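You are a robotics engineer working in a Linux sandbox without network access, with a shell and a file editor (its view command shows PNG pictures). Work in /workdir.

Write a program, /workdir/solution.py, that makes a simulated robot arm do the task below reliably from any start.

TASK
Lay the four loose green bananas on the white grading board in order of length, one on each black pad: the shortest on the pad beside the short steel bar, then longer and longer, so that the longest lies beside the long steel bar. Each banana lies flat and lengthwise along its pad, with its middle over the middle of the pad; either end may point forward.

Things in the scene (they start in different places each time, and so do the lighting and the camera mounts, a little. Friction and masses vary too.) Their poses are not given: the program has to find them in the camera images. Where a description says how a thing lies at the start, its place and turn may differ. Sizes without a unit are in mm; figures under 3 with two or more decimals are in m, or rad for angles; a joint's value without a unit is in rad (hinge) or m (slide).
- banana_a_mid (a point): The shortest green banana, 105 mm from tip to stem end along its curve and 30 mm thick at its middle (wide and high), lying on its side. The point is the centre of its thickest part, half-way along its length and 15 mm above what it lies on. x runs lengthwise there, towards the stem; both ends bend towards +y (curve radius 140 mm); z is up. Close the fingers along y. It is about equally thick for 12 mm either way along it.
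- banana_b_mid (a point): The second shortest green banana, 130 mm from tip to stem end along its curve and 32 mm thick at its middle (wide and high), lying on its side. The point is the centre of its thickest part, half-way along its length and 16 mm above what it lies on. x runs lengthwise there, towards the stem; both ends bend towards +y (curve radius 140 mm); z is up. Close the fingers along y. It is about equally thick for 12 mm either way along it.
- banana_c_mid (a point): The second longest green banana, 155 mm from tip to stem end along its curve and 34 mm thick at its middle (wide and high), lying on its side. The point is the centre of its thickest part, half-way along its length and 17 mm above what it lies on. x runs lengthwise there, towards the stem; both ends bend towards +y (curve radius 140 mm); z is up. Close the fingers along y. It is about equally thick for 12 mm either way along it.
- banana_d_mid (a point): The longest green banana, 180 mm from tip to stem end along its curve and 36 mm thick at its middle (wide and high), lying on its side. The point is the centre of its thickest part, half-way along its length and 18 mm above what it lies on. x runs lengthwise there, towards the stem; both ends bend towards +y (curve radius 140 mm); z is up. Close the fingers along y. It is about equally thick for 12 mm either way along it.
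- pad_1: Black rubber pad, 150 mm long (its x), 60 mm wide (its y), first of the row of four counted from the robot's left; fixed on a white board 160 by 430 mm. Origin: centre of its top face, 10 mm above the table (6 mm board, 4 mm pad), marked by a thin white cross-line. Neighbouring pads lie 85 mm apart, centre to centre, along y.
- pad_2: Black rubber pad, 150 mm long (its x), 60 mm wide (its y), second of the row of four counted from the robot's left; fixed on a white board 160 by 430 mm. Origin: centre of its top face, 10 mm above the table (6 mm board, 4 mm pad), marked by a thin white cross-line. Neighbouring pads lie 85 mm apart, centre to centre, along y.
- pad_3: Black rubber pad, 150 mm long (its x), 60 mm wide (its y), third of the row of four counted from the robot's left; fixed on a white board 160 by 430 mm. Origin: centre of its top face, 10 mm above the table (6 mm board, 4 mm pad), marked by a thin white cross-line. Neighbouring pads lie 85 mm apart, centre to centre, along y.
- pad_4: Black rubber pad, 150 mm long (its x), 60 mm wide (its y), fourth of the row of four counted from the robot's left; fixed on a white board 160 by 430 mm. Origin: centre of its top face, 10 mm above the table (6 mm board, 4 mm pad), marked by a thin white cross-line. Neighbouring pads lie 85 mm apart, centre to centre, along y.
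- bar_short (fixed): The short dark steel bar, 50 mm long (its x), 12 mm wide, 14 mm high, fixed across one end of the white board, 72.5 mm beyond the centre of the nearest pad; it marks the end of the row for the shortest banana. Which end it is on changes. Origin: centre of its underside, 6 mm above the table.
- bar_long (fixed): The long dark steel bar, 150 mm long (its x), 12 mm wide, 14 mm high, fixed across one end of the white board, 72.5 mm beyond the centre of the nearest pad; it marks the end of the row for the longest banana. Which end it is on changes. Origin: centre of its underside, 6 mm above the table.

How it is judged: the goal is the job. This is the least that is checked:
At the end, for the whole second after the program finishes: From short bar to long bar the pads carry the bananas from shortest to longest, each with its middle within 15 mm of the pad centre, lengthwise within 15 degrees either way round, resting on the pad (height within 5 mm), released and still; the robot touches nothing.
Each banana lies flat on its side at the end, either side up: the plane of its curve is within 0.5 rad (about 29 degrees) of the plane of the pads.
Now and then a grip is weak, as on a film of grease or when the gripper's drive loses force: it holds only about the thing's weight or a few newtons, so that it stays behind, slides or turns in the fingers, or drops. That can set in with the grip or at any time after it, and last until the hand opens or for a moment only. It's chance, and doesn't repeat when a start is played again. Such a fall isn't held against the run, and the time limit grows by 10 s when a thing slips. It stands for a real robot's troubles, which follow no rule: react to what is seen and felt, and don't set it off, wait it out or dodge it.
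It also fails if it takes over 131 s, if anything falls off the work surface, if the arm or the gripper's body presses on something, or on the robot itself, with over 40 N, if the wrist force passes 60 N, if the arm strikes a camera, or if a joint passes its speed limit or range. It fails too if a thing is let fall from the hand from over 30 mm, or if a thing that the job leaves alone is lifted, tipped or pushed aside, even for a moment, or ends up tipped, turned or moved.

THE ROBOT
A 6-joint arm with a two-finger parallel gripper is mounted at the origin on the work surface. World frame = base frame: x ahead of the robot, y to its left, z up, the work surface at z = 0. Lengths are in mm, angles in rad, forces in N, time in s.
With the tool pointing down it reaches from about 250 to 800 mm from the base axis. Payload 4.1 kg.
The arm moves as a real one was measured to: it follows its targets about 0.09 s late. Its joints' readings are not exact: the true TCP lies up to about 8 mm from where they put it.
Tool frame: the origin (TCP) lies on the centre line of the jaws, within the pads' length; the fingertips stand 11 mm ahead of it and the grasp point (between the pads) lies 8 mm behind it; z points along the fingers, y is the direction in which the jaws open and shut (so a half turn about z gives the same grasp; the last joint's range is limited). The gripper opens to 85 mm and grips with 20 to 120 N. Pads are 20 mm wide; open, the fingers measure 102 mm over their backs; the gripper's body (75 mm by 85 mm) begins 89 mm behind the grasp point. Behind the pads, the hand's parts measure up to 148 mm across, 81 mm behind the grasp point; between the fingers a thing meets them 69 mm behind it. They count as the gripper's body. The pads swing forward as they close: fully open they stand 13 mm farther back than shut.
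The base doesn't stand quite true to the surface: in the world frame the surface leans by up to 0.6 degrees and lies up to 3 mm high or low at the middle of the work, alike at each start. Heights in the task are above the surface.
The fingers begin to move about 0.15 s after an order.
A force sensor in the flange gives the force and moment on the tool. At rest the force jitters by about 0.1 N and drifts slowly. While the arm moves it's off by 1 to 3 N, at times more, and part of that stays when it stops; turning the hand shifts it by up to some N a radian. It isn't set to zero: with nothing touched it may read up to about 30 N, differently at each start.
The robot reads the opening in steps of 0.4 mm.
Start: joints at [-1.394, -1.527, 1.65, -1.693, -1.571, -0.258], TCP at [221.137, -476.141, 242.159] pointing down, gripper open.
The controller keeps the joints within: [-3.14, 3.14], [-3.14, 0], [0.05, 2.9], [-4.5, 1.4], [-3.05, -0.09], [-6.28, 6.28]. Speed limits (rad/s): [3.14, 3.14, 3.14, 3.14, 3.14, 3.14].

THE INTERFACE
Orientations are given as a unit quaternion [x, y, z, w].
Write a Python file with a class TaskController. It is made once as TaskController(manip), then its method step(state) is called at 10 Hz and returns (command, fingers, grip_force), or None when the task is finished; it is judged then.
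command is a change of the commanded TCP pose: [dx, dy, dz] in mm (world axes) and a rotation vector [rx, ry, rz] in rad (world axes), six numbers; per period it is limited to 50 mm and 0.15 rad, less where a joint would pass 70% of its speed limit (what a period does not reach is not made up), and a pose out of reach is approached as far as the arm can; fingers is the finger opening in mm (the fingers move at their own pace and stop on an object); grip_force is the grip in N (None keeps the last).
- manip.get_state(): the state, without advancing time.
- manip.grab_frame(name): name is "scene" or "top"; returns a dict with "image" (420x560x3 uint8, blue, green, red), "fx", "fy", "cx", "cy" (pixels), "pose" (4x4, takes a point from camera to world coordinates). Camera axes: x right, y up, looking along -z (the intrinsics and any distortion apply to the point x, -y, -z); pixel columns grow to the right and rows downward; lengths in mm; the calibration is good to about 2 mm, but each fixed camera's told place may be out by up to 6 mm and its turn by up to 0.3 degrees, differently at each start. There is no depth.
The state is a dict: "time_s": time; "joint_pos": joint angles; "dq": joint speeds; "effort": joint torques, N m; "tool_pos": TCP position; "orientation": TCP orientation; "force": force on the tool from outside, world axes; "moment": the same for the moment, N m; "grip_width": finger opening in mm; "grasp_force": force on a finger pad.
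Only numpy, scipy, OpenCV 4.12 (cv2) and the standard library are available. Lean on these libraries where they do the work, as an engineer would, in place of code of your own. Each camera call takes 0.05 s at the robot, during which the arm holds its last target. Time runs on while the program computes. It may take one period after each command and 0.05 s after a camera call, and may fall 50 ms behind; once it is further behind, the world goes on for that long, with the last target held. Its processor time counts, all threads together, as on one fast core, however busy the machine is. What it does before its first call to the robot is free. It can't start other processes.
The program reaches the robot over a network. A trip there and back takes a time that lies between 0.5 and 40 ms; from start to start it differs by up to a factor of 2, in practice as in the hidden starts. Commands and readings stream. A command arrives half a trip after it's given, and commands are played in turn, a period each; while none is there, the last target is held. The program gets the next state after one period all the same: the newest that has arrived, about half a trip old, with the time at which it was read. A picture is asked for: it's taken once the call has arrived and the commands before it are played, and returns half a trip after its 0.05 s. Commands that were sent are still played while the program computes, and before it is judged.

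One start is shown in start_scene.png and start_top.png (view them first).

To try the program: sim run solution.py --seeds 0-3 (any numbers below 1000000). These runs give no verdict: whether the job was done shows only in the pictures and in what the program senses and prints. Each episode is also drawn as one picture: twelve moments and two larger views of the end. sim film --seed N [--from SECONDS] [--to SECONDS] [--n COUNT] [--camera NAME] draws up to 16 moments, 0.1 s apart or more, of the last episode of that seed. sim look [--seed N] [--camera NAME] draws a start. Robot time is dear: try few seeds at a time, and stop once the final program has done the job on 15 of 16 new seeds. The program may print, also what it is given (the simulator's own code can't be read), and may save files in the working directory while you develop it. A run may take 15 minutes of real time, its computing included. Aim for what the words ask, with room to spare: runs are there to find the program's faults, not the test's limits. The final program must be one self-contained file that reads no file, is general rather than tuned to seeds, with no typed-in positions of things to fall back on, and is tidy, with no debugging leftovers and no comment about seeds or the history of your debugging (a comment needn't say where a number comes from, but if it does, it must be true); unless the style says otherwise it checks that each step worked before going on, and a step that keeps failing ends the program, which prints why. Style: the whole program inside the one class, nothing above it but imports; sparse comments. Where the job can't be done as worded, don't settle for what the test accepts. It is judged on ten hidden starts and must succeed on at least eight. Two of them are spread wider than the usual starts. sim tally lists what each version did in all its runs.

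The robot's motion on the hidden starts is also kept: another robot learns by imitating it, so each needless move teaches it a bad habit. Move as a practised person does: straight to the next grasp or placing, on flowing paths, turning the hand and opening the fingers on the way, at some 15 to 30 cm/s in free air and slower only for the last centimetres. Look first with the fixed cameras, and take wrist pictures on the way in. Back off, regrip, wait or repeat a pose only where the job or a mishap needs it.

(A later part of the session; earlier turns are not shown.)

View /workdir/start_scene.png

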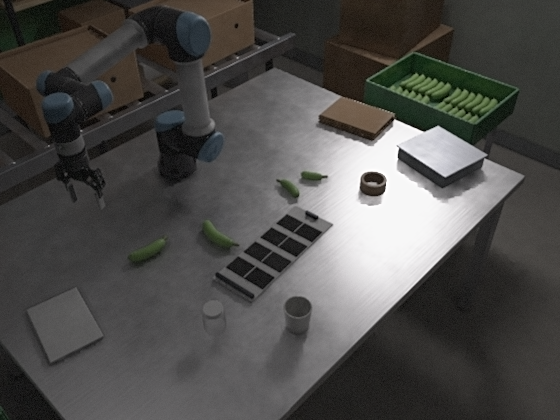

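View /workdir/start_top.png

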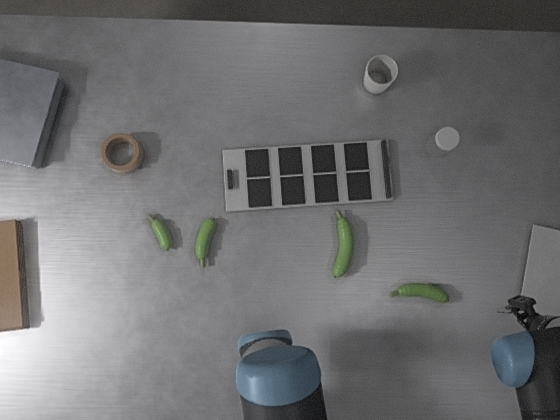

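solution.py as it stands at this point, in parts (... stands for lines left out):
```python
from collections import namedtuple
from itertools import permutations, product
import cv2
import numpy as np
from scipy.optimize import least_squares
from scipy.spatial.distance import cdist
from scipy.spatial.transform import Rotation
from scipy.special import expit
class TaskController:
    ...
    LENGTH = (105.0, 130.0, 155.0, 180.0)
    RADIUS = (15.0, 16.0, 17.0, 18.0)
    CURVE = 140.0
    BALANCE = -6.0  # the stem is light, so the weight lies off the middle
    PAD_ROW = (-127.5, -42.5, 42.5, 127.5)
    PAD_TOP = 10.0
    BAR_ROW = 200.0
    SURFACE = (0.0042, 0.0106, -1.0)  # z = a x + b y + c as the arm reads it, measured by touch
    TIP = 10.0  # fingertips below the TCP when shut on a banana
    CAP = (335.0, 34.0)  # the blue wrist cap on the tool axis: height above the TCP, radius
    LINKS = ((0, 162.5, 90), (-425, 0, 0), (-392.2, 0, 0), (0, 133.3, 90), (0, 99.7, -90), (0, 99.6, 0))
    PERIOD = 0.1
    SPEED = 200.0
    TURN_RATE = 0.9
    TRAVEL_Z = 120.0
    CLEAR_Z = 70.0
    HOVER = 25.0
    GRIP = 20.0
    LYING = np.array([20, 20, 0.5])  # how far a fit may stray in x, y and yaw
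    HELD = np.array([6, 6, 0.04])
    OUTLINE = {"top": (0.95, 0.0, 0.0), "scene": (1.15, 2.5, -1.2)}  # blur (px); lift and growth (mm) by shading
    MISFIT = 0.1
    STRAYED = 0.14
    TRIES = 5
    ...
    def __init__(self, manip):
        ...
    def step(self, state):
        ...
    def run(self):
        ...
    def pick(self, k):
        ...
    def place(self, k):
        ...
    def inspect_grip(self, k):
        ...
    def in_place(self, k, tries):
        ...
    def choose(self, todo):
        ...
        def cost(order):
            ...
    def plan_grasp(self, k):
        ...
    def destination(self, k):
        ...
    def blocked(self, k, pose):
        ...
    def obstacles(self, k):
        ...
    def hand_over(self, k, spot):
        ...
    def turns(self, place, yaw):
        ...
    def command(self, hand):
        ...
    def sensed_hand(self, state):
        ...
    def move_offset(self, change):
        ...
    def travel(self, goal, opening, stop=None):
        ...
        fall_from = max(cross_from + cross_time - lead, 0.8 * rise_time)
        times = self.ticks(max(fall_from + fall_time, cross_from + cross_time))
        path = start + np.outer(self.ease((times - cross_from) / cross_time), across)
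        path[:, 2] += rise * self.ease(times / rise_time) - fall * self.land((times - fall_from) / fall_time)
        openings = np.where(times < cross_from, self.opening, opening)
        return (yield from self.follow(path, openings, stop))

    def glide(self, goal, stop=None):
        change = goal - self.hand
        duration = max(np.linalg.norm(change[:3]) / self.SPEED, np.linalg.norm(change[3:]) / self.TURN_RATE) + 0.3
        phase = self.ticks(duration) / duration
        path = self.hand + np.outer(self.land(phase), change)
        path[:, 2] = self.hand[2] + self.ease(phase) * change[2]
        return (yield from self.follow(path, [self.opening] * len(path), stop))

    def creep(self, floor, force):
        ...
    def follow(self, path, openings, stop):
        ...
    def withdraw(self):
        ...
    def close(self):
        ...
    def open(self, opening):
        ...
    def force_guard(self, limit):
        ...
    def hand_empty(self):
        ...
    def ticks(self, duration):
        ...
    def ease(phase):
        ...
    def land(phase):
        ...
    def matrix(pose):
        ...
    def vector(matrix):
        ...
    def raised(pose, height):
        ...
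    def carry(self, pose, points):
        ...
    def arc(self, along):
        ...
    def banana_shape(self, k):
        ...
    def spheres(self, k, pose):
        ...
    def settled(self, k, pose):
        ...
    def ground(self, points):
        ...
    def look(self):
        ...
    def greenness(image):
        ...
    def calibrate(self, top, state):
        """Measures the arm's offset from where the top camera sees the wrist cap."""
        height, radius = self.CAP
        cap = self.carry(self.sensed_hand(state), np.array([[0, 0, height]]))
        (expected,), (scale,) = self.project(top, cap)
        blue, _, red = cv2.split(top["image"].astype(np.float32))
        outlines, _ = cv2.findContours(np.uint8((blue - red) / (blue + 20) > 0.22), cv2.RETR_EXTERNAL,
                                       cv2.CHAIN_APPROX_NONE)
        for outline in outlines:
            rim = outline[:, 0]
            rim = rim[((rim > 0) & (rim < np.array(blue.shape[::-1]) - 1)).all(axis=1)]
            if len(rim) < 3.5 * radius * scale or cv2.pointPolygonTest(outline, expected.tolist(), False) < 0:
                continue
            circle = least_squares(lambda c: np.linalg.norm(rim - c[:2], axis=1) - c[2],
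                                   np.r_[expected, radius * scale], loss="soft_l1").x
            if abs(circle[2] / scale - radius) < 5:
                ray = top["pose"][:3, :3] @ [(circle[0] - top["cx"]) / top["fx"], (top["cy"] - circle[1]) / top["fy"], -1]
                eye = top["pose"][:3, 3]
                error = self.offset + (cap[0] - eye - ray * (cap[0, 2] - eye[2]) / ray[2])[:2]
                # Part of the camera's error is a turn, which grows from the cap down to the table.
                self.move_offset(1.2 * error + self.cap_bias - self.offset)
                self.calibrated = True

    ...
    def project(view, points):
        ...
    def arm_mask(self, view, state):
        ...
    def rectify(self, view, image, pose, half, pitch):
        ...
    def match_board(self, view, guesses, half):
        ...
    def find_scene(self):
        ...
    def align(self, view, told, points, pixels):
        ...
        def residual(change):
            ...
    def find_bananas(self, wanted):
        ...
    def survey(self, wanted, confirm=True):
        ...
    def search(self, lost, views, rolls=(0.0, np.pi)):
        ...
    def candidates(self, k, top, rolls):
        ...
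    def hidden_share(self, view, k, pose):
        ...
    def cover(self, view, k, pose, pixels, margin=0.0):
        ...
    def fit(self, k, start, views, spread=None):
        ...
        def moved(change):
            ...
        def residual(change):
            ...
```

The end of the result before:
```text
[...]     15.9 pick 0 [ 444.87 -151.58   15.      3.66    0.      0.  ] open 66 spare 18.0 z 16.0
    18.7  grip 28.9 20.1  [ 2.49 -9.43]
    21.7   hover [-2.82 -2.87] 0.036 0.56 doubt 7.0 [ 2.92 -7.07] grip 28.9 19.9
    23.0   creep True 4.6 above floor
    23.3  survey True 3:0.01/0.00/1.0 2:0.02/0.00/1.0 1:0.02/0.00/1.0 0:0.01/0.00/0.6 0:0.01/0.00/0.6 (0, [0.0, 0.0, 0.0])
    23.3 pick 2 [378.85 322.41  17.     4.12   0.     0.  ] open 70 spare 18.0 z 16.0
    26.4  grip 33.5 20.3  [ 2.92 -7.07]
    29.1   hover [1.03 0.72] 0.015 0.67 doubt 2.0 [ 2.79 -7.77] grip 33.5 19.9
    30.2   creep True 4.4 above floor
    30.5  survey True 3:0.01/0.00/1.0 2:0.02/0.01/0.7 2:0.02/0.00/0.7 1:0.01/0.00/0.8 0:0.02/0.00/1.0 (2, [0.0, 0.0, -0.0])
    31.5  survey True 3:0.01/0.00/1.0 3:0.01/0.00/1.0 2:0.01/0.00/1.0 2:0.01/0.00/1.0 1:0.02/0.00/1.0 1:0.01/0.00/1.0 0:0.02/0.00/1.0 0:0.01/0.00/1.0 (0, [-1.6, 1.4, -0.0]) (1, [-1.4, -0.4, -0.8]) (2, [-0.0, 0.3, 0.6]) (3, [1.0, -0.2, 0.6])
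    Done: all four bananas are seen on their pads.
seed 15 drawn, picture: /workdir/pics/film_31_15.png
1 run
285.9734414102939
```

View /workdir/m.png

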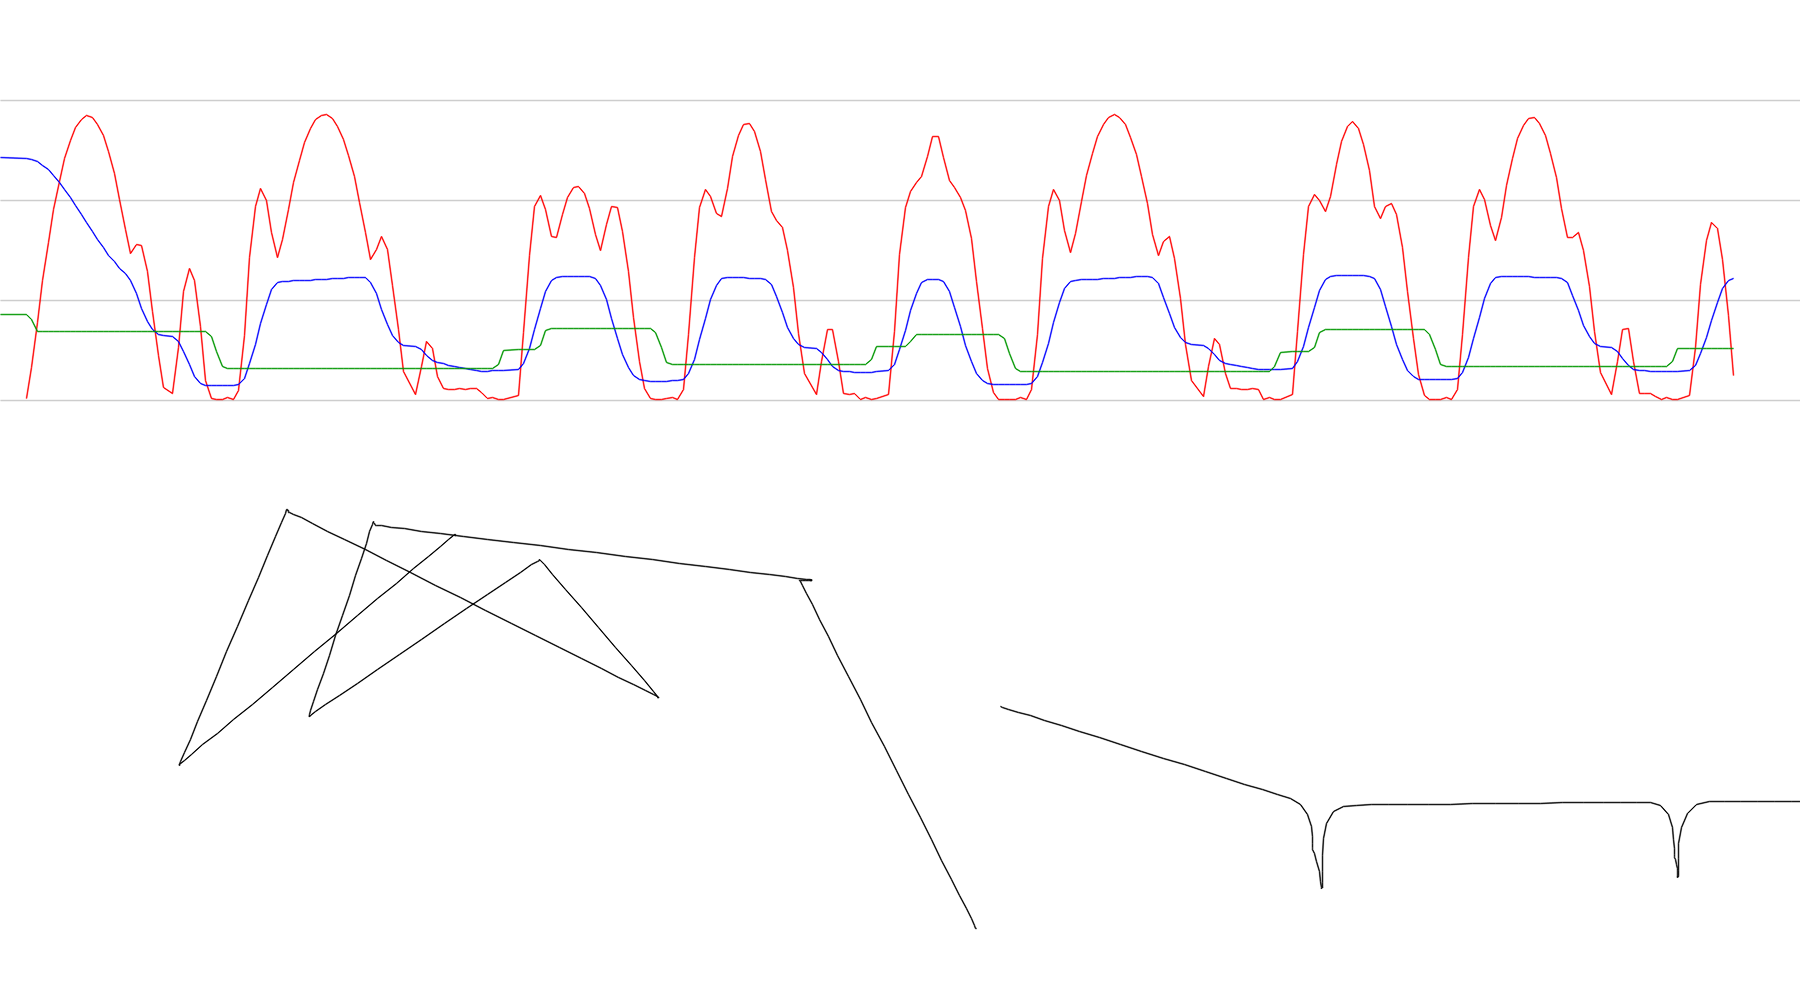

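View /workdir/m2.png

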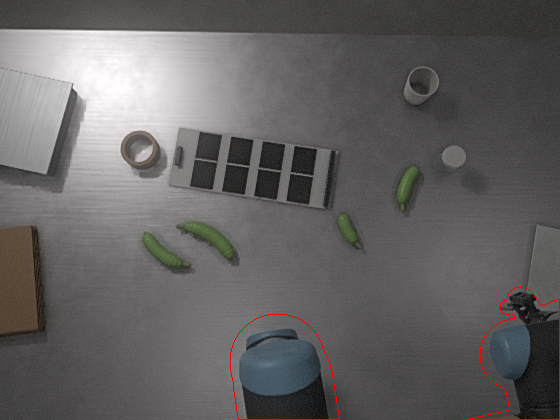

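```bash
cd /workdir; cat > cap.py <<'E'
import pickle,numpy as np,cv2,glob
from solution import TaskController as T
np.set_printoptions(precision=1,suppress=True,linewidth=170)
bad=[];n=0;seen=set()
for f in sorted(glob.glob('data/r216*')+glob.glob('data/r2158*')):
    log,looks=pickle.load(open(f,'rb'));o=[]
    for L in looks[1:]:
        c=T(None);c.hand=np.zeros(6);v=L['views'][0];c.calibrate(v,L['st']);n+=1
        if not c.calibrated:
            uv=c.project(v,L['st']['tool_pos'][None]+[0,0,335])[0][0];im=cv2.getRectSubPix(v['image'],(100,100),tuple(uv));b,g,r=cv2.split(im.astype('f'))
            bad.append(cv2.resize(np.vstack([im,np.dstack([np.uint8(np.clip((b-r)/(b+20)*500,0,255))]*3)]),None,fx=2,fy=2));print(f,L['st']['tool_pos'])
        else:o.append(c.offset)
    print(f,np.mean(o,0),np.std(o,0))
print(n,len(bad))
if bad:cv2.imwrite('m.png',np.hstack(bad[::max(1,len(bad)//9)][:9]))
E
python3 cap.py
```

View /workdir/m.png

```text
data/r215858_15742.pkl [ 8. -6.] [0.8 2. ]
data/r215858_15744.pkl [ 3.6 -6.1] [0.4 1.6]
data/r215858_15745.pkl [ 4.7 -3.9] [0.7 1.9]
data/r215858_15750.pkl [ 4.1 -4.7] [1.5 2.2]
data/r216034_23136.pkl [ 0.  -2.3] [0.2 0.6]
data/r216034_23137.pkl [-6.5 -7.9] [0.3 0.7]
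data/r216034_23138.pkl [ 4.1 -6.1] [0.3 0.2]
data/r216034_23140.pkl [141.7 424.8 204.1]
data/r216034_23140.pkl [141.7 424.8 204.1]
data/r216034_23140.pkl [ 4.6 -4.4] [0.6 1.6]
data/r216078_26456.pkl [ 2.3 -5.1] [0.4 1. ]
data/r216161_30789.pkl [ 7.4 -6. ] [2.5 0.8]
data/r216161_30791.pkl [ 2.  -9.2] [1.1 2.4]
data/r216161_30792.pkl [  3.4 -12.2] [2.1 2. ]
data/r216161_30794.pkl [614.5 242.1 124.3]
data/r216161_30794.pkl [-3.  -9.2] [2.4 1.1]
data/r216294_3667.pkl [  3.2 -13. ] [2.  0.7]
data/r216295_3665.pkl [ 7.5 -6.3] [1.8 0.4]
data/r216295_3666.pkl [ 2.  -8.6] [0.9 2. ]
data/r216295_3669.pkl [614.9 242.3 124.3]
data/r216295_3669.pkl [631.  203.5 124. ]
data/r216295_3669.pkl [-3.8 -8.8] [2.3 0.3]
data/r216430_12536.pkl [ 1.9 -9.6] [1.1 2.4]
data/r216495_14255.pkl [624.6 124.8  53.9]
data/r216495_14255.pkl [628.8 126.5  29.1]
data/r216495_14255.pkl [638.  211.1  54.9]
data/r216495_14255.pkl [640.6 213.1  30.7]
data/r216495_14255.pkl [615.3  45.   53. ]
data/r216495_14255.pkl [614.6  44.5  28.6]
data/r216495_14255.pkl [614.6  44.4 122.2]
data/r216495_14255.pkl [ 2.  -9.5] [0.4 0.3]
220 12
```

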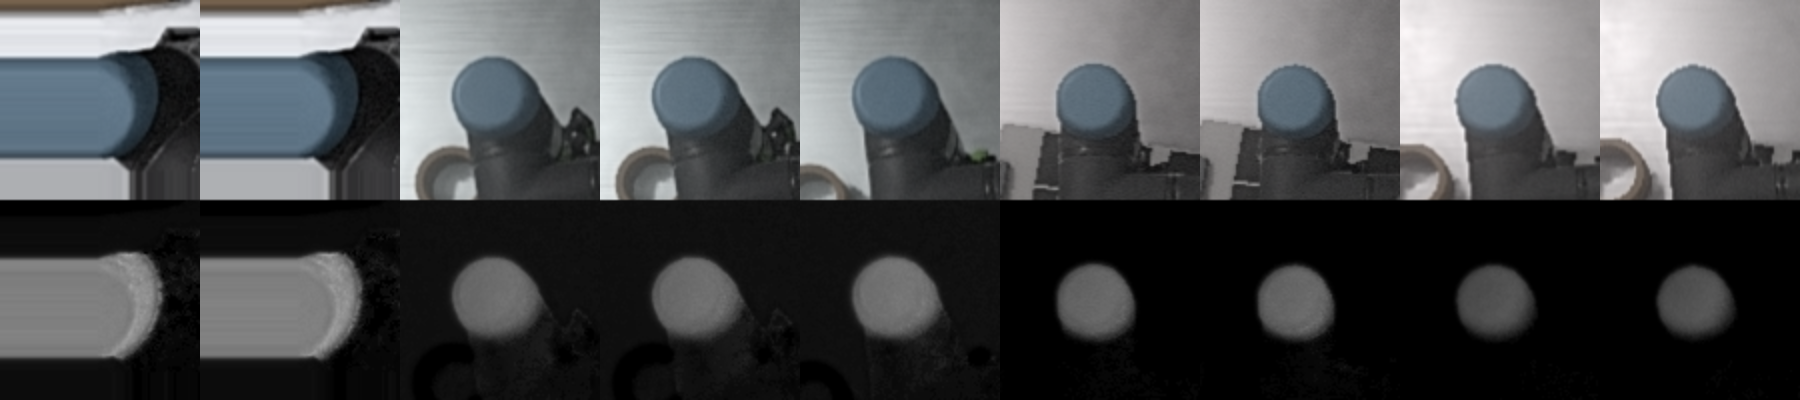

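```bash
cd /workdir; python3 - <<'E'
s=open('solution.py').read()
def rep(a,b):
    global s
    assert s.count(a)==1,a
    s=s.replace(a,b)
def between(a,b,new):
    global s
    i=s.index(a);j=s.index(b,i);s=s[:i]+new+s[j:]
between("        outlines, _ =","        for outline in",'''        tint = (blue - red) / (blue + 20)
        level = 0.4 * np.median(tint[::6, ::6]) + 0.6 * np.median(cv2.getRectSubPix(tint, (15, 15), expected.tolist()))
        outlines, _ = cv2.findContours(np.uint8(tint > level), cv2.RETR_EXTERNAL, cv2.CHAIN_APPROX_NONE)
''')
rep("np.outer(self.land(phase), change)","np.outer(self.ease(2 * phase), change)")
rep("max(np.linalg.norm(change[:3]) / self.SPEED, np.linalg.norm(change[3:]) / self.TURN_RATE) + 0.3","np.linalg.norm(change[:3]) / self.SPEED + 0.35")
rep("    def glide(self, goal, stop=None):\n",'    def glide(self, goal, stop=None):\n        """Goes up or down, making any small sideways correction in the first half."""\n')
open('solution.py','w').write(s)
E
python3 cap.py; cat solution.py; awk 'length>120' solution.py
```

```text
data/r215858_15742.pkl [10.  -7.5] [1.3 2.5]
data/r215858_15744.pkl [ 4.3 -6.8] [0.3 2.1]
data/r215858_15745.pkl [283.6 349.6 203.9]
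data/r215858_15745.pkl [283.4 349.5 203.9]
data/r215858_15745.pkl [285.1 351.8 203.9]
data/r215858_15745.pkl [285.1 351.9 203.9]
data/r215858_15745.pkl [285.1 351.4 203.9]
data/r215858_15745.pkl [ 7.1 -4.5] [1.  1.7]
data/r215858_15750.pkl [ 5.5 -6. ] [1.9 2.4]
data/r216034_23136.pkl [ 2.6 -3.9] [0.3 0.9]
data/r216034_23137.pkl [-5.4 -8.8] [0.4 0.8]
data/r216034_23138.pkl [ 6.7 -6.3] [0.4 0.7]
data/r216034_23140.pkl [141.7 424.8 204.1]
data/r216034_23140.pkl [141.7 424.8 204.1]
data/r216034_23140.pkl [ 6.3 -5.8] [0.4 1.8]
data/r216078_26456.pkl [ 5.  -6.7] [0.4 1.4]
data/r216161_30789.pkl [ 8.2 -7.4] [2.8 2.1]
data/r216161_30791.pkl [ 2.2 -9.9] [1.8 3.6]
data/r216161_30792.pkl [  3.6 -13.3] [1.9 3. ]
data/r216161_30794.pkl [275.5 344.2 203.9]
data/r216161_30794.pkl [275.5 344.2 203.9]
data/r216161_30794.pkl [274.5 344.9 203.9]
data/r216161_30794.pkl [ -4.7 -10.6] [1.6 1.8]
data/r216294_3667.pkl [  3.6 -14. ] [2.3 1.3]
data/r216295_3665.pkl [ 8.7 -8. ] [2.4 1. ]
data/r216295_3666.pkl [ 2.5 -9.4] [1.4 2.7]
data/r216295_3669.pkl [275.8 344.4 203.9]
data/r216295_3669.pkl [274.4 344.2 203.9]
data/r216295_3669.pkl [274.4 344.2 203.9]
data/r216295_3669.pkl [-3.7 -9.6] [1.  0.7]
data/r216430_12536.pkl [  2.4 -10.8] [1.7 2.9]
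data/r216495_14255.pkl [  1.2 -10.1] [1.2 0.7]
220 13
from collections import namedtuple
from itertools import permutations, product

import cv2
import numpy as np
from scipy.optimize import least_squares
from scipy.spatial.distance import cdist
from scipy.spatial.transform import Rotation
from scipy.special import expit


class TaskController:
    """Lays four bananas on the grading board in order of length.

    Poses are [x, y, z, yaw, pitch, roll] in the table frame: x and y as the top camera
    sees them, z above the surface. The hand points down when its pitch and roll are zero.
    """

    LENGTH = (105.0, 130.0, 155.0, 180.0)
    RADIUS = (15.0, 16.0, 17.0, 18.0)
    CURVE = 140.0
    BALANCE = -6.0  # the stem is light, so the weight lies off the middle
    PAD_ROW = (-127.5, -42.5, 42.5, 127.5)
    PAD_TOP = 10.0
    BAR_ROW = 200.0
    SURFACE = (0.0042, 0.0106, -1.0)  # z = a x + b y + c as the arm reads it, measured by touch
    TIP = 10.0  # fingertips below the TCP when shut on a banana
    CAP = (335.0, 34.0)  # the blue wrist cap on the tool axis: height above the TCP, radius
    LINKS = ((0, 162.5, 90), (-425, 0, 0), (-392.2, 0, 0), (0, 133.3, 90), (0, 99.7, -90), (0, 99.6, 0))
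    PERIOD = 0.1
    SPEED = 200.0
    TURN_RATE = 0.9
    TRAVEL_Z = 120.0
    CLEAR_Z = 70.0
    HOVER = 25.0
    GRIP = 20.0
    LYING = np.array([20, 20, 0.5])  # how far a fit may stray in x, y and yaw
    HELD = np.array([6, 6, 0.04])
    OUTLINE = {"top": (0.95, 0.0, 0.0), "scene": (1.15, 2.5, -1.2)}  # blur (px); lift and growth (mm) by shading
    MISFIT = 0.1
    STRAYED = 0.14
    TRIES = 5

    # misfit: all disagreement with the pictures; missing: only the green that should be there and is not
    Fit = namedtuple("Fit", "pose misfit missing seen")

    def __init__(self, manip):
        cv2.setNumThreads(1)
        self.manip = manip
        self.shapes = [self.banana_shape(k) for k in range(4)]
        self.bananas = {}
        self.cameras = {}
        self.offset = np.zeros(2)  # arm frame minus table frame
        self.cap_bias = np.array([0.0, -3.5])  # the TCP does not hang quite plumb below the cap
        self.calibrated = False
        self.disturbed = set()
        self.rebuffs = [0] * 4
        self.job = self.run()

    def step(self, state):
        self.state = state
        try:
            return next(self.job, None)
        except RuntimeError as reason:
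            print(f"Stopped: {reason}")
            return None

    # The job

    def run(self):
        self.sent_pos = np.array(self.state["tool_pos"], float)
        self.sent_turn = Rotation.from_quat(self.state["orientation"])
        self.hand = self.sensed_hand(self.state)
        self.opening = 85.0
        self.find_scene()
        if not self.bananas:
            yield from self.find_bananas(range(4))
        self.free_spots = [np.r_[pose[:2], 0.0, pose[3]] for pose in self.bananas.values()]
        tries = [0] * 4
        while True:
            todo = [k for k in range(4) if not self.in_place(k, tries[k])]
            if not todo:
                yield from self.withdraw()
                yield from self.find_bananas(range(4))
                if all(self.in_place(k, tries[k]) for k in range(4)):
                    print("Done: all four bananas are seen on their pads.")
                    return
                continue
            k = self.choose(todo)
            tries[k] += 1
            if tries[k] > self.TRIES:
                yield from self.withdraw()
                raise RuntimeError(f"the {self.LENGTH[k]:.0f} mm banana is not in place after {self.TRIES} tries")
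            trouble = (yield from self.pick(k)) or (yield from self.place(k))
            if trouble:
                print(f"The {self.LENGTH[k]:.0f} mm banana {trouble}; looking again.")
                self.disturbed.add(k)
                yield from self.withdraw()
            yield from self.find_bananas(range(4) if trouble else [k])

    def pick(self, k):
        grasp, opening, spare = self.plan_grasp(k)
        grasp[3] = self.turns(grasp, grasp[3])[0]
        if self.calibrated and spare > 10:
            touched = yield from self.travel(grasp, opening, self.force_guard(12.0))
        else:
            yield from self.travel(self.raised(grasp, 50), opening)
            self.calibrate(self.manip.grab_frame("top"), self.manip.get_state())
            if self.calibrated and spare > 6:
                touched = yield from self.glide(grasp, self.force_guard(12.0))
            else:
                yield from self.glide(self.raised(grasp, 32))
                touched = yield from self.creep(grasp[2], 6.0)
        if touched:
            self.rebuffs[k] += 1
            return "could not be reached"
        yield from self.close()
        if abs(self.state["grip_width"] - 2 * self.RADIUS[k]) > 10:
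            yield from self.open(opening)
            return "was not gripped"
        self.held = np.linalg.inv(self.matrix(grasp)) @ self.matrix(self.bananas[k])
        return None

    def place(self, k):
        spot = self.destination(k)
        if not (yield from self.travel(self.raised(self.hand_over(k, spot), self.HOVER), 0.0, self.hand_empty)):
            doubt = self.inspect_grip(k)
            if not (yield from self.glide(self.raised(self.hand_over(k, spot), doubt), self.force_guard(8.0))):
                # A banana that may be askew is pressed a little harder, which levels it.
                yield from self.creep(spot[2] + self.TIP + 2, 5.0 if doubt < 10 else 10.0)
        if self.hand_empty():
            self.opening = 2 * self.RADIUS[k] + 30
            return "slipped out"
        self.bananas[k] = self.settled(k, self.vector(self.matrix(self.hand) @ self.held))
        self.disturbed.discard(k)
        yield from self.open(2 * self.RADIUS[k] + 18)
        return None

    def inspect_grip(self, k):
        """Checks how the banana lies in the hand; returns how much lower than thought it may hang."""
        views = self.look()
        hand = self.matrix(self.sensed_hand(self.manip.get_state()))
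        expected = self.vector(hand @ self.held)
        pose, misfit, _, seen = self.fit(k, expected, views, self.HELD)
        along, across = (pose - expected)[:2] @ hand[:2, :2]
        if misfit > self.MISFIT or seen < 0.25 or abs(across) > 12:
            return self.HOVER
        # The fingers centre the banana, so a small shift across them is the arm's own error.
        # Any more is a change of height, which shows as a shift along the scene camera's sight.
        sight = (views[1]["pose"][:3, 3] - pose[:3]) @ hand[:3, :3]
        slant = np.clip(sight / sight[1], -1.5, 1.5)
        own = 0.0 if k in self.disturbed else np.clip(across, -3, 3)
        self.cap_bias -= 0.5 * own * hand[:2, 1]
        self.move_offset(-0.8 * own * hand[:2, 1])
        self.held[0, 3] += 0.8 * (along - (across - own) * slant[0])
        return 2.0 + 1.3 * max(0.0, across * slant[2]) + 8.0 * (k in self.disturbed or misfit > 0.8 * self.MISFIT)

    def in_place(self, k, tries):
        pose, pad = self.bananas[k], self.pads[k]
        return (np.linalg.norm(pose[:2] - pad[:2]) < (9.0 if tries < 3 else 11.0)
                and abs(np.sin(pose[3] - pad[3])) < 0.16
                and abs(pose[2] - self.RADIUS[k] - self.PAD_TOP) < 3.0)

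    # Planning

    def choose(self, todo):
        """The first banana of the shortest round that leaves the fingers and the pads room."""
        highest = max(todo, key=lambda k: self.bananas[k][2] - self.RADIUS[k])
        if self.bananas[highest][2] - self.RADIUS[highest] > self.PAD_TOP + 4:
            return highest
        effort = {k: 40 * max(0.0, 12 - self.plan_grasp(k)[2]) + 500 * self.rebuffs[k]
                  + 1000 * self.blocked(k, np.r_[self.pads[k], 0, 0]) for k in todo}

        def cost(order):
            stops = [self.hand[:2]] + [p[:2] for k in order for p in (self.bananas[k], self.pads[k])]
            return effort[order[0]] + np.linalg.norm(np.diff(stops, axis=0), axis=1).sum()

        return min(permutations(todo), key=cost)[0]

    def plan_grasp(self, k):
        """Hand pose, opening and the room to spare for the best grasp across banana k."""
        pose, radius = self.bananas[k], self.RADIUS[k]
        others = self.obstacles(k)
        tops = others[:, 2] + others[:, 3]
        reach = self.LENGTH[k] / 2 - 35
        plans = []
        for along in self.BALANCE + np.array([0, -0.25, 0.25, -0.5, 0.5, -0.75, 0.75, -1, 1]) * reach:
            behind, centre, ahead = self.carry(pose, self.arc(along + np.array([-1.0, 0.0, 1.0])))
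            yaw = np.arctan2(*(ahead - behind)[1::-1])
            axes = self.matrix([0, 0, 0, yaw, 0, 0])[:2, :2]
            near = np.abs((others[:, :2] - centre[:2]) @ axes)
            under = tops < centre[2] - 5
            for gap in (5.0, 7.5, 10.0, 12.5, 15.0, 18.0):
                size = np.array([10.0, radius + gap + 10.0])
                footprint = np.array(list(product((-1, 0, 1), np.linspace(-1, 1, 13)))) * size
                room = np.linalg.norm(np.maximum(near - size, 0), axis=1) - others[:, 3]
                tips = max(centre[2] - radius + 6, self.ground(centre[:2] + footprint @ axes.T).max() + 3,
                           tops[under & (room < 8)].max(initial=0) + 3)
                spare = room[~under].min(initial=gap)
                score = (min(spare, 18) - 0.2 * abs(along - self.BALANCE) - 0.05 * gap
                         - 3 * max(0.0, tips + 6 - centre[2]))
                plans.append((score, np.r_[centre[:2], tips + self.TIP, yaw, 0, 0], 2 * (radius + gap), spare))
        return max(plans, key=lambda plan: plan[0])[1:]

    def destination(self, k):
        """The banana's pad with the least turn or, while that is taken, a free spot on the table."""
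        for spot in [self.pads[k]] + sorted(self.free_spots, key=lambda s: np.linalg.norm(s[:2] - self.hand[:2])):
            for yaw in self.turns(spot, spot[3])[:2]:
                turned = np.r_[spot[:3], yaw]
                if not self.blocked(k, self.vector(self.matrix(self.hand_over(k, turned)) @ self.held)):
                    return turned
        raise RuntimeError("there is no free place to lay the banana")

    def blocked(self, k, pose):
        own = np.vstack([self.spheres(k, pose), np.r_[pose[:3], self.RADIUS[k] + 20]])
        others = self.obstacles(k)
        return (cdist(own[:, :2], others[:, :2]) - own[:, 3:] - others[:, 3]).min() < 2.0

    def obstacles(self, k):
        return np.vstack([np.empty((0, 4))] + [self.spheres(j, pose) for j, pose in self.bananas.items() if j != k])

    def hand_over(self, k, spot):
        """The hand pose that sets the held banana down on the spot [x, y, z, yaw]."""
        hand = np.array([0, 0, 0, spot[3] - np.arctan(self.held[1, 0] / self.held[0, 0]), 0, 0])
        pose = self.vector(self.matrix(hand) @ self.held)
        spheres = self.spheres(k, pose)
        hand[:3] = spot[:3] - np.r_[pose[:2], min((spheres[:, 2] - spheres[:, 3]).min(), -self.TIP - 3)]
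        return hand

    def turns(self, place, yaw):
        """The hand yaws half a turn apart that the last joint allows there, nearest first."""
        yaws = yaw + np.pi * np.arange(-4, 5)
        yaws = yaws[np.abs(yaws - np.arctan2(place[1], place[0])) < 5.3]
        return sorted(yaws, key=lambda option: abs(option - self.hand[3]))

    # Motion

    def command(self, hand):
        self.hand = np.array(hand, float)
        pos = np.r_[hand[:2] + self.offset, hand[2] + np.dot(self.SURFACE, [hand[0], hand[1], 1])]
        turn = Rotation.from_euler("ZYX", hand[3:] + [0, 0, np.pi])
        change = np.r_[pos - self.sent_pos, (turn * self.sent_turn.inv()).as_rotvec()]
        self.sent_pos, self.sent_turn = pos, turn
        return change, self.opening, self.GRIP

    def sensed_hand(self, state):
        x, y, z = state["tool_pos"]
        turn = Rotation.from_quat(state["orientation"]) * Rotation.from_euler("X", np.pi)
        return np.r_[[x, y] - self.offset, z - np.dot(self.SURFACE, [x, y, 1]), turn.as_euler("ZYX")]

    def move_offset(self, change):
        self.offset += change
        self.hand[:2] -= change

    def travel(self, goal, opening, stop=None):
        """Rises, crosses and comes down in one overlapping movement; True if `stop` ended it."""
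        start = self.hand
        across = (goal - start) * [1, 1, 0, 1, 1, 1]
        sweep = np.linalg.norm(across[:2]) + 90 * abs(across[3])
        top = max(goal[2], min(self.TRAVEL_Z, max(start[2], goal[2] + 15) + 1.5 * sweep))
        rise, fall = top - start[2], top - goal[2]
        swing = np.arctan2(goal[1], goal[0]) - np.arctan2(start[1], start[0])
        turn = max(abs(across[3]), 0.8 * abs(across[3] - swing))
        cross_time = 0.1 + max(np.linalg.norm([*across[:2], min(rise, 0)]) / self.SPEED, turn / self.TURN_RATE, 0.3)
        rise_time = rise / self.SPEED + 0.2 if rise > 0 else cross_time
        fall_time = fall / self.SPEED + 0.4 if fall > 0 else self.PERIOD
        cross_from = rise_time * np.clip((self.CLEAR_Z - start[2]) / max(rise, 1.0), 0, 0.6)
        lead = fall_time * 0.75 * np.clip((top - self.CLEAR_Z) / max(fall, 1.0), 0.2, 0.6)
        fall_from = max(cross_from + cross_time - lead, 0.8 * rise_time)
        times = self.ticks(max(fall_from + fall_time, cross_from + cross_time))
        path = start + np.outer(self.ease((times - cross_from) / cross_time), across)
        path[:, 2] += rise * self.ease(times / rise_time) - fall * self.land((times - fall_from) / fall_time)
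        openings = np.where(times < cross_from, self.opening, opening)
< truncated lines 307-468 >
...blue, _, red = cv2.split(top["image"].astype(np.float32))
        tint = (blue - red) / (blue + 20)
        level = 0.4 * np.median(tint[::6, ::6]) + 0.6 * np.median(cv2.getRectSubPix(tint, (15, 15), expected.tolist()))
        outlines, _ = cv2.findContours(np.uint8(tint > level), cv2.RETR_EXTERNAL, cv2.CHAIN_APPROX_NONE)
        for outline in outlines:
            rim = outline[:, 0]
            rim = rim[((rim > 0) & (rim < np.array(blue.shape[::-1]) - 1)).all(axis=1)]
            if len(rim) < 3.5 * radius * scale or cv2.pointPolygonTest(outline, expected.tolist(), False) < 0:
                continue
            circle = least_squares(lambda c: np.linalg.norm(rim - c[:2], axis=1) - c[2],
                                   np.r_[expected, radius * scale], loss="soft_l1").x
            if abs(circle[2] / scale - radius) < 5:
                ray = top["pose"][:3, :3] @ [(circle[0] - top["cx"]) / top["fx"], (top["cy"] - circle[1]) / top["fy"], -1]
                eye = top["pose"][:3, 3]
                error = self.offset + (cap[0] - eye - ray * (cap[0, 2] - eye[2]) / ray[2])[:2]
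                # Part of the camera's error is a turn, which grows from the cap down to the table.
                self.move_offset(1.2 * error + self.cap_bias - self.offset)
                self.calibrated = True

    @staticmethod
    def project(view, points):
        """Pixel positions of points, and the pixels per mm there."""
        local = (points - view["pose"][:3, 3]) @ view["pose"][:3, :3]
        scale = view["fx"] / -local[:, 2]
        return np.c_[view["cx"] + scale * local[:, 0], view["cy"] + view["fy"] * local[:, 1] / local[:, 2]], scale

    def arm_mask(self, view, state):
        frames = [self.matrix([0, 0, 0, np.pi, 0, 0])]
        for angle, (length, height, twist) in zip(state["joint_pos"], self.LINKS):
            frames.append(frames[-1] @ self.matrix([0, 0, height, angle, 0, 0])
                          @ self.matrix([length, 0, 0, 0, 0, np.radians(twist)]))
        base, shoulder, elbow, wrist1, wrist2, wrist3, flange = (frame[:3, 3] for frame in frames)
        side, up = frames[1][:3, 2], frames[4][:3, 2]
        rods = [(base, shoulder, 80), (shoulder + 138 * side, elbow + 138 * side, 70),
                (elbow - 20 * side, elbow + 160 * side, 70), (elbow, wrist1, 55), (wrist1 - 25 * side, wrist2, 55),
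                (wrist2 - 30 * up, wrist3, 55), (wrist3 - 30 * frames[5][:3, 2], flange, 55)]
        tool = Rotation.from_quat(state["orientation"])
        spread = state["grip_width"] / 2
        chain = [(0, -190, 55), (0, -115, 48), (spread / 2 + 42, -85, 26), (spread + 10, -50, 20), (spread + 4, 2, 14)]
        for sign in (-1, 1):
            points = state["tool_pos"] + tool.apply([(0, sign * y, z) for y, z, _ in chain])
            rods += [(points[i], points[i + 1], chain[i + 1][2]) for i in range(4)]
        mask = np.zeros(view["image"].shape[:2], np.uint8)
        for first, second, radius in rods:
            ends, scale = self.project(view, np.array([first, second]) - np.r_[self.offset, 0])
            cv2.line(mask, *map(tuple, ends.round().astype(int).tolist()), 1, int(2 * radius * scale.max()))
        return mask > 0

    def rectify(self, view, image, pose, half, pitch):
        """The image resampled on the pose's plane, rows along its x and columns along its y."""
        corners = np.array([(-1, -1), (-1, 1), (1, 1), (1, -1)]) * half
        pixels, _ = self.project(view, self.carry(pose, np.c_[corners, np.zeros(4)]))
        warp = cv2.getPerspectiveTransform(np.float32(pixels), np.float32((corners + half)[:, ::-1] / pitch))
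        size = (int(2 * half[1] / pitch) + 1, int(2 * half[0] / pitch) + 1)
        return cv2.warpPerspective(image, warp, size, borderMode=cv2.BORDER_REPLICATE)

    def match_board(self, view, guesses, half):
        """The board's pose and the corners of its row of pads, found near one of the guesses."""
        x, y = np.mgrid[-76:77:2, -176:177:2]
        inside = np.minimum(30 - np.abs(y[..., None] - self.PAD_ROW).min(axis=2), 36.75 - np.abs(np.abs(x) - 38.25))
        pattern = np.float32(expit(-inside / 1.3))
        grey = cv2.cvtColor(view["image"], cv2.COLOR_BGR2GRAY).astype(np.float32)
        matches = []
        for guess in guesses:
            scores = cv2.matchTemplate(self.rectify(view, grey, guess, half, 4), pattern[::2, ::2], cv2.TM_CCOEFF_NORMED)
            _, score, _, (column, row) = cv2.minMaxLoc(scores)
            centre = self.carry(guess, np.array([4 * row + 76 - half[0], 4 * column + 176 - half[1], 0]))
            matches.append((score, np.r_[centre, guess[3:]]))
        score, pose = max(matches, key=lambda match: match[0])
        if score < 0.5:
            raise RuntimeError(f"the board is not seen by the {view['name']} camera")
        _, warp = cv2.findTransformECC(pattern, self.rectify(view, grey, pose, (96, 196), 2),
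                                       np.float32([[1, 0, 10], [0, 1, 10]]), cv2.MOTION_AFFINE,
                                       (cv2.TERM_CRITERIA_COUNT, 20, 0), None, 3)
        corners = np.array([(13, 0, 1), (13, 76, 1), (163, 76, 1), (163, 0, 1)]) @ warp.T
        corners = self.carry(pose, np.c_[2 * corners[:, ::-1] - (96, 196), np.zeros(4)])
        row = corners[2] + corners[3] - corners[0] - corners[1]
        return np.r_[corners.mean(axis=0), np.arctan2(-row[0], row[1]), 0, 0], corners

    def find_scene(self):
        """Finds board and bananas from the top, then aligns the scene camera with them."""
        top, scene = self.look()
        guesses = [np.array([550, 0, self.PAD_TOP, yaw, 0, 0]) for yaw in np.radians(np.arange(-90, 90, 5))]
        self.board, corners = self.match_board(top, guesses, (340, 460))
        ends = [self.rectify(top, top["image"], np.r_[self.carry(self.board, np.array([x, y, 8])), self.board[3:]],
                             (14, 2), 2).mean() for y in (-self.BAR_ROW, self.BAR_ROW) for x in (-52, 52)]
        self.long_end = 1 if sum(ends[2:]) < sum(ends[:2]) else -1
        self.pads = [np.r_[self.carry(self.board, np.array([0, self.long_end * y, 0])), self.board[3]]
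                     for y in self.PAD_ROW]
        if not self.search(range(4), [top], rolls=[0.0]):
            self.bananas.clear()
        points = list(corners)
        pixels = list(self.project(scene, self.match_board(scene, [self.board], (140, 240))[1])[0])
        told = scene["pose"]
        self.align(scene, told, points, pixels)
        for k, pose in self.bananas.items():
            found, misfit, _, seen = self.fit(k, pose, [scene], self.LYING)
            if misfit < self.MISFIT and seen > 0.8:
                points.append(pose[:3])
                pixels.append(self.project(scene, found[None, :3])[0][0])
        self.align(scene, told, points, pixels)

    def align(self, view, told, points, pixels):
        spread = np.array([15, 15, 15, 0.015, 0.015, 0.015])

        def residual(change):
            moved = view | {"pose": told @ self.matrix(change * spread)}
            return np.r_[(self.project(moved, np.array(points))[0] - pixels).ravel() / 0.4, change]

        change = least_squares(residual, np.zeros(6), method="lm").x
        view["pose"] = self.cameras[view["name"]] = told @ self.matrix(change * spread)

    def find_bananas(self, wanted):
        """Brings the bananas' poses up to date, swinging the arm aside only if it hides one."""
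        if self.survey(wanted):
            return
        if self.hand[2] < self.CLEAR_Z:
            yield from self.withdraw()
            if self.survey(wanted):
                return
        bearing = np.arctan2(self.hand[1], self.hand[0])
        for angle in np.copysign(1, bearing) * np.array([np.clip(abs(bearing) + 0.5, 0.9, 1.5), 0.1, -1.1]):
            aside = np.array([450 * np.cos(angle), 450 * np.sin(angle), 200, self.hand[3] + angle - bearing, 0, 0])
            bearing = angle
            yield from self.travel(aside, self.opening)
            yield self.command(self.hand)
            if self.survey(wanted):
                return
        raise RuntimeError("a banana cannot be found")

    def survey(self, wanted, confirm=True):
        """Checks every banana where it was last known; True if all are accounted for."""
        views = self.look()
        known, crowded, sure = dict(self.bananas), [], True
        for k, last in known.items():
            before = self.fit(k, last, views)
            if k not in wanted and before.misfit < self.STRAYED:
                continue
            found = self.fit(k, last, views, self.LYING)
            if found.misfit > self.MISFIT and before.missing < 0.4 * self.MISFIT:
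                crowded.append(k)
            elif found.misfit > self.MISFIT or np.linalg.norm((found.pose - last)[:4] * [1, 1, 0, 40]) > 13:
                del self.bananas[k]
            elif found.seen > 0.8:
                self.bananas[k] = found.pose
            elif k in wanted and (found.seen < 0.3 or len(wanted) > 1):
                sure &= min(self.hidden_share(view, k, last) for view in views) < 0.2
        if len(self.bananas) == 4:  # no stray banana explains the green beside these
            for k in crowded:
                del self.bananas[k]
        lost = [k for k in range(4) if k not in self.bananas]
        self.disturbed.update(lost)
        if not self.search(lost, views):
            self.bananas = known
            return False
        if sure and lost and confirm:  # a fallen banana may still have been moving
            return self.survey(lost + crowded, confirm=False)
        return sure

    def search(self, lost, views, rolls=(0.0, np.pi)):
        """Finds the lost bananas, longest first, in green that no known banana explains."""
        top = views[0]
        for k in sorted(lost, reverse=True):
            fits = [self.fit(k, start, [top], self.LYING) for start in self.candidates(k, top, rolls)]
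            fits = sorted(fits, key=lambda fit: fit.misfit)[:2]
            for _ in range(2):
                fits = [self.fit(k, self.settled(k, fit.pose), views if fit.seen < 0.8 else [top], self.LYING)
                        for fit in fits]
            best = min(fits, key=lambda fit: fit.misfit, default=None)
            if not best or best.missing > self.MISFIT or best.seen < 0.3 or self.hidden_share(top, k, best.pose) > 0.1:
                return False
            self.bananas[k] = best.pose
        return all(self.fit(k, self.bananas[k], [top]).misfit < 2 * self.STRAYED for k in lost)

    def candidates(self, k, top, rolls):
        """Rough poses, both ways round, that lie within the green and take up most of its unexplained part."""
        half, pitch = np.array([420, 720]), 4
        origin = np.array([480, 0, 18, 0, 0, 0])
        green = self.rectify(top, top["green"], origin, half, pitch)
        depth = cv2.distanceTransform(np.uint8(green > 0.5), cv2.DIST_L2, 3) * pitch
        for x, y, _, radius in self.obstacles(k):
            centre = ((np.array([x, y]) - origin[:2] + half) / pitch).round().astype(int)
            cv2.circle(green, centre[::-1].tolist(), int(radius / pitch) + 1, 0, -1)
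        gain = np.minimum(depth / self.RADIUS[k], 1) + cv2.blur(green, (7, 7))
        cells = np.argwhere(depth > 11)
        cells = cells[np.linalg.norm(cells * pitch - half + origin[:2], axis=1) < 830]
        for roll in rolls if len(cells) else ():
            turns = [np.array([0, 0, 0, yaw, 0, roll]) for yaw in np.radians(np.arange(0, 360, 10))]
            spines = np.array([self.carry(turn, self.shapes[k][:-4, :3])[:, :2] for turn in turns])
            at = np.clip(cells[:, None, None] + (spines / pitch).round().astype(int), 0, np.array(depth.shape) - 1)
            scores = gain[at[..., 0], at[..., 1]].sum(axis=2)
            best = scores.max(axis=0).argmax()
            for turn in (best, (best + 18) % 36):
                yield origin + turns[turn] + np.r_[cells[scores[:, turn].argmax()] * pitch - half, 0, 0, 0, 0]

    def hidden_share(self, view, k, pose):
        pixels = np.clip(self.project(view, self.spheres(k, pose)[:, :3])[0], 0, np.array(view["green"].shape[::-1]) - 1)
        return view["hidden"][tuple(pixels.astype(int).T[::-1])].mean()

    def cover(self, view, k, pose, pixels, margin=0.0):
        """How green banana k would make each of the pixels."""
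        blur, lift, growth = self.OUTLINE[view["name"]]
        spheres = self.spheres(k, pose) + [0, 0, lift, growth + margin]
        centres, scale = self.project(view, spheres[:, :3])
        outside = (cdist(centres, pixels) - (spheres[:, 3] * scale)[:, None]) / blur
        return np.maximum(expit(-outside[:-4].min(axis=0)), 0.45 * expit(-outside[-4:].min(axis=0)))

    def fit(self, k, start, views, spread=None):
        """Fits banana k's outline to the views or, without a spread, only rates the start."""
        patches = []
        for view in views:
            centres, scale = self.project(view, self.spheres(k, start)[:, :3])
            area = np.zeros(view["green"].shape, np.uint8)
            cv2.polylines(area, [np.int32(centres.round())], False, 1, int(84 * scale.mean()))
            rows, columns = np.nonzero(area)
            pixels = np.c_[columns, rows].astype(float)
            taken = np.zeros(len(pixels))
            for j, pose in self.bananas.items():
                if j != k and np.linalg.norm(pose[:2] - start[:2]) < 230:
                    taken = np.maximum(taken, self.cover(view, j, pose, pixels, 3.0))
            green = view["green"][rows, columns]
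            use = (taken < 0.2) & (~view["hidden"][rows, columns] | (green > 0.7))
            patches.append((view, pixels[use], green[use], self.cover(view, k, start, pixels).sum() + 1e-6))

        def moved(change):
            return start + np.insert(change * spread, [2, 3, 3], 0)

        def residual(change):
            return np.concatenate([self.cover(view, k, moved(change), pixels) - green
                                   for view, pixels, green, _ in patches] + [change])

        pose = start
        if spread is not None:
            pose = moved(least_squares(residual, np.zeros(3), x_scale="jac", ftol=3e-3, max_nfev=15).x)
        covers = [self.cover(view, k, pose, pixels) for view, pixels, _, _ in patches]
        errors = np.concatenate([cover - patch[2] for cover, patch in zip(covers, patches)])
        size = sum(cover.sum() for cover in covers) + 50
        seen = max(cover.sum() / patch[3] for cover, patch in zip(covers, patches))
        return self.Fit(pose, (errors ** 2).sum() / size, (errors[errors > 0] ** 2).sum() / size, seen)
                ray = top["pose"][:3, :3] @ [(circle[0] - top["cx"]) / top["fx"], (top["cy"] - circle[1]) / top["fy"], -1]
            scores = cv2.matchTemplate(self.rectify(view, grey, guess, half, 4), pattern[::2, ::2], cv2.TM_CCOEFF_NORMED)
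        pixels = np.clip(self.project(view, self.spheres(k, pose)[:, :3])[0], 0, np.array(view["green"].shape[::-1]) - 1)
```

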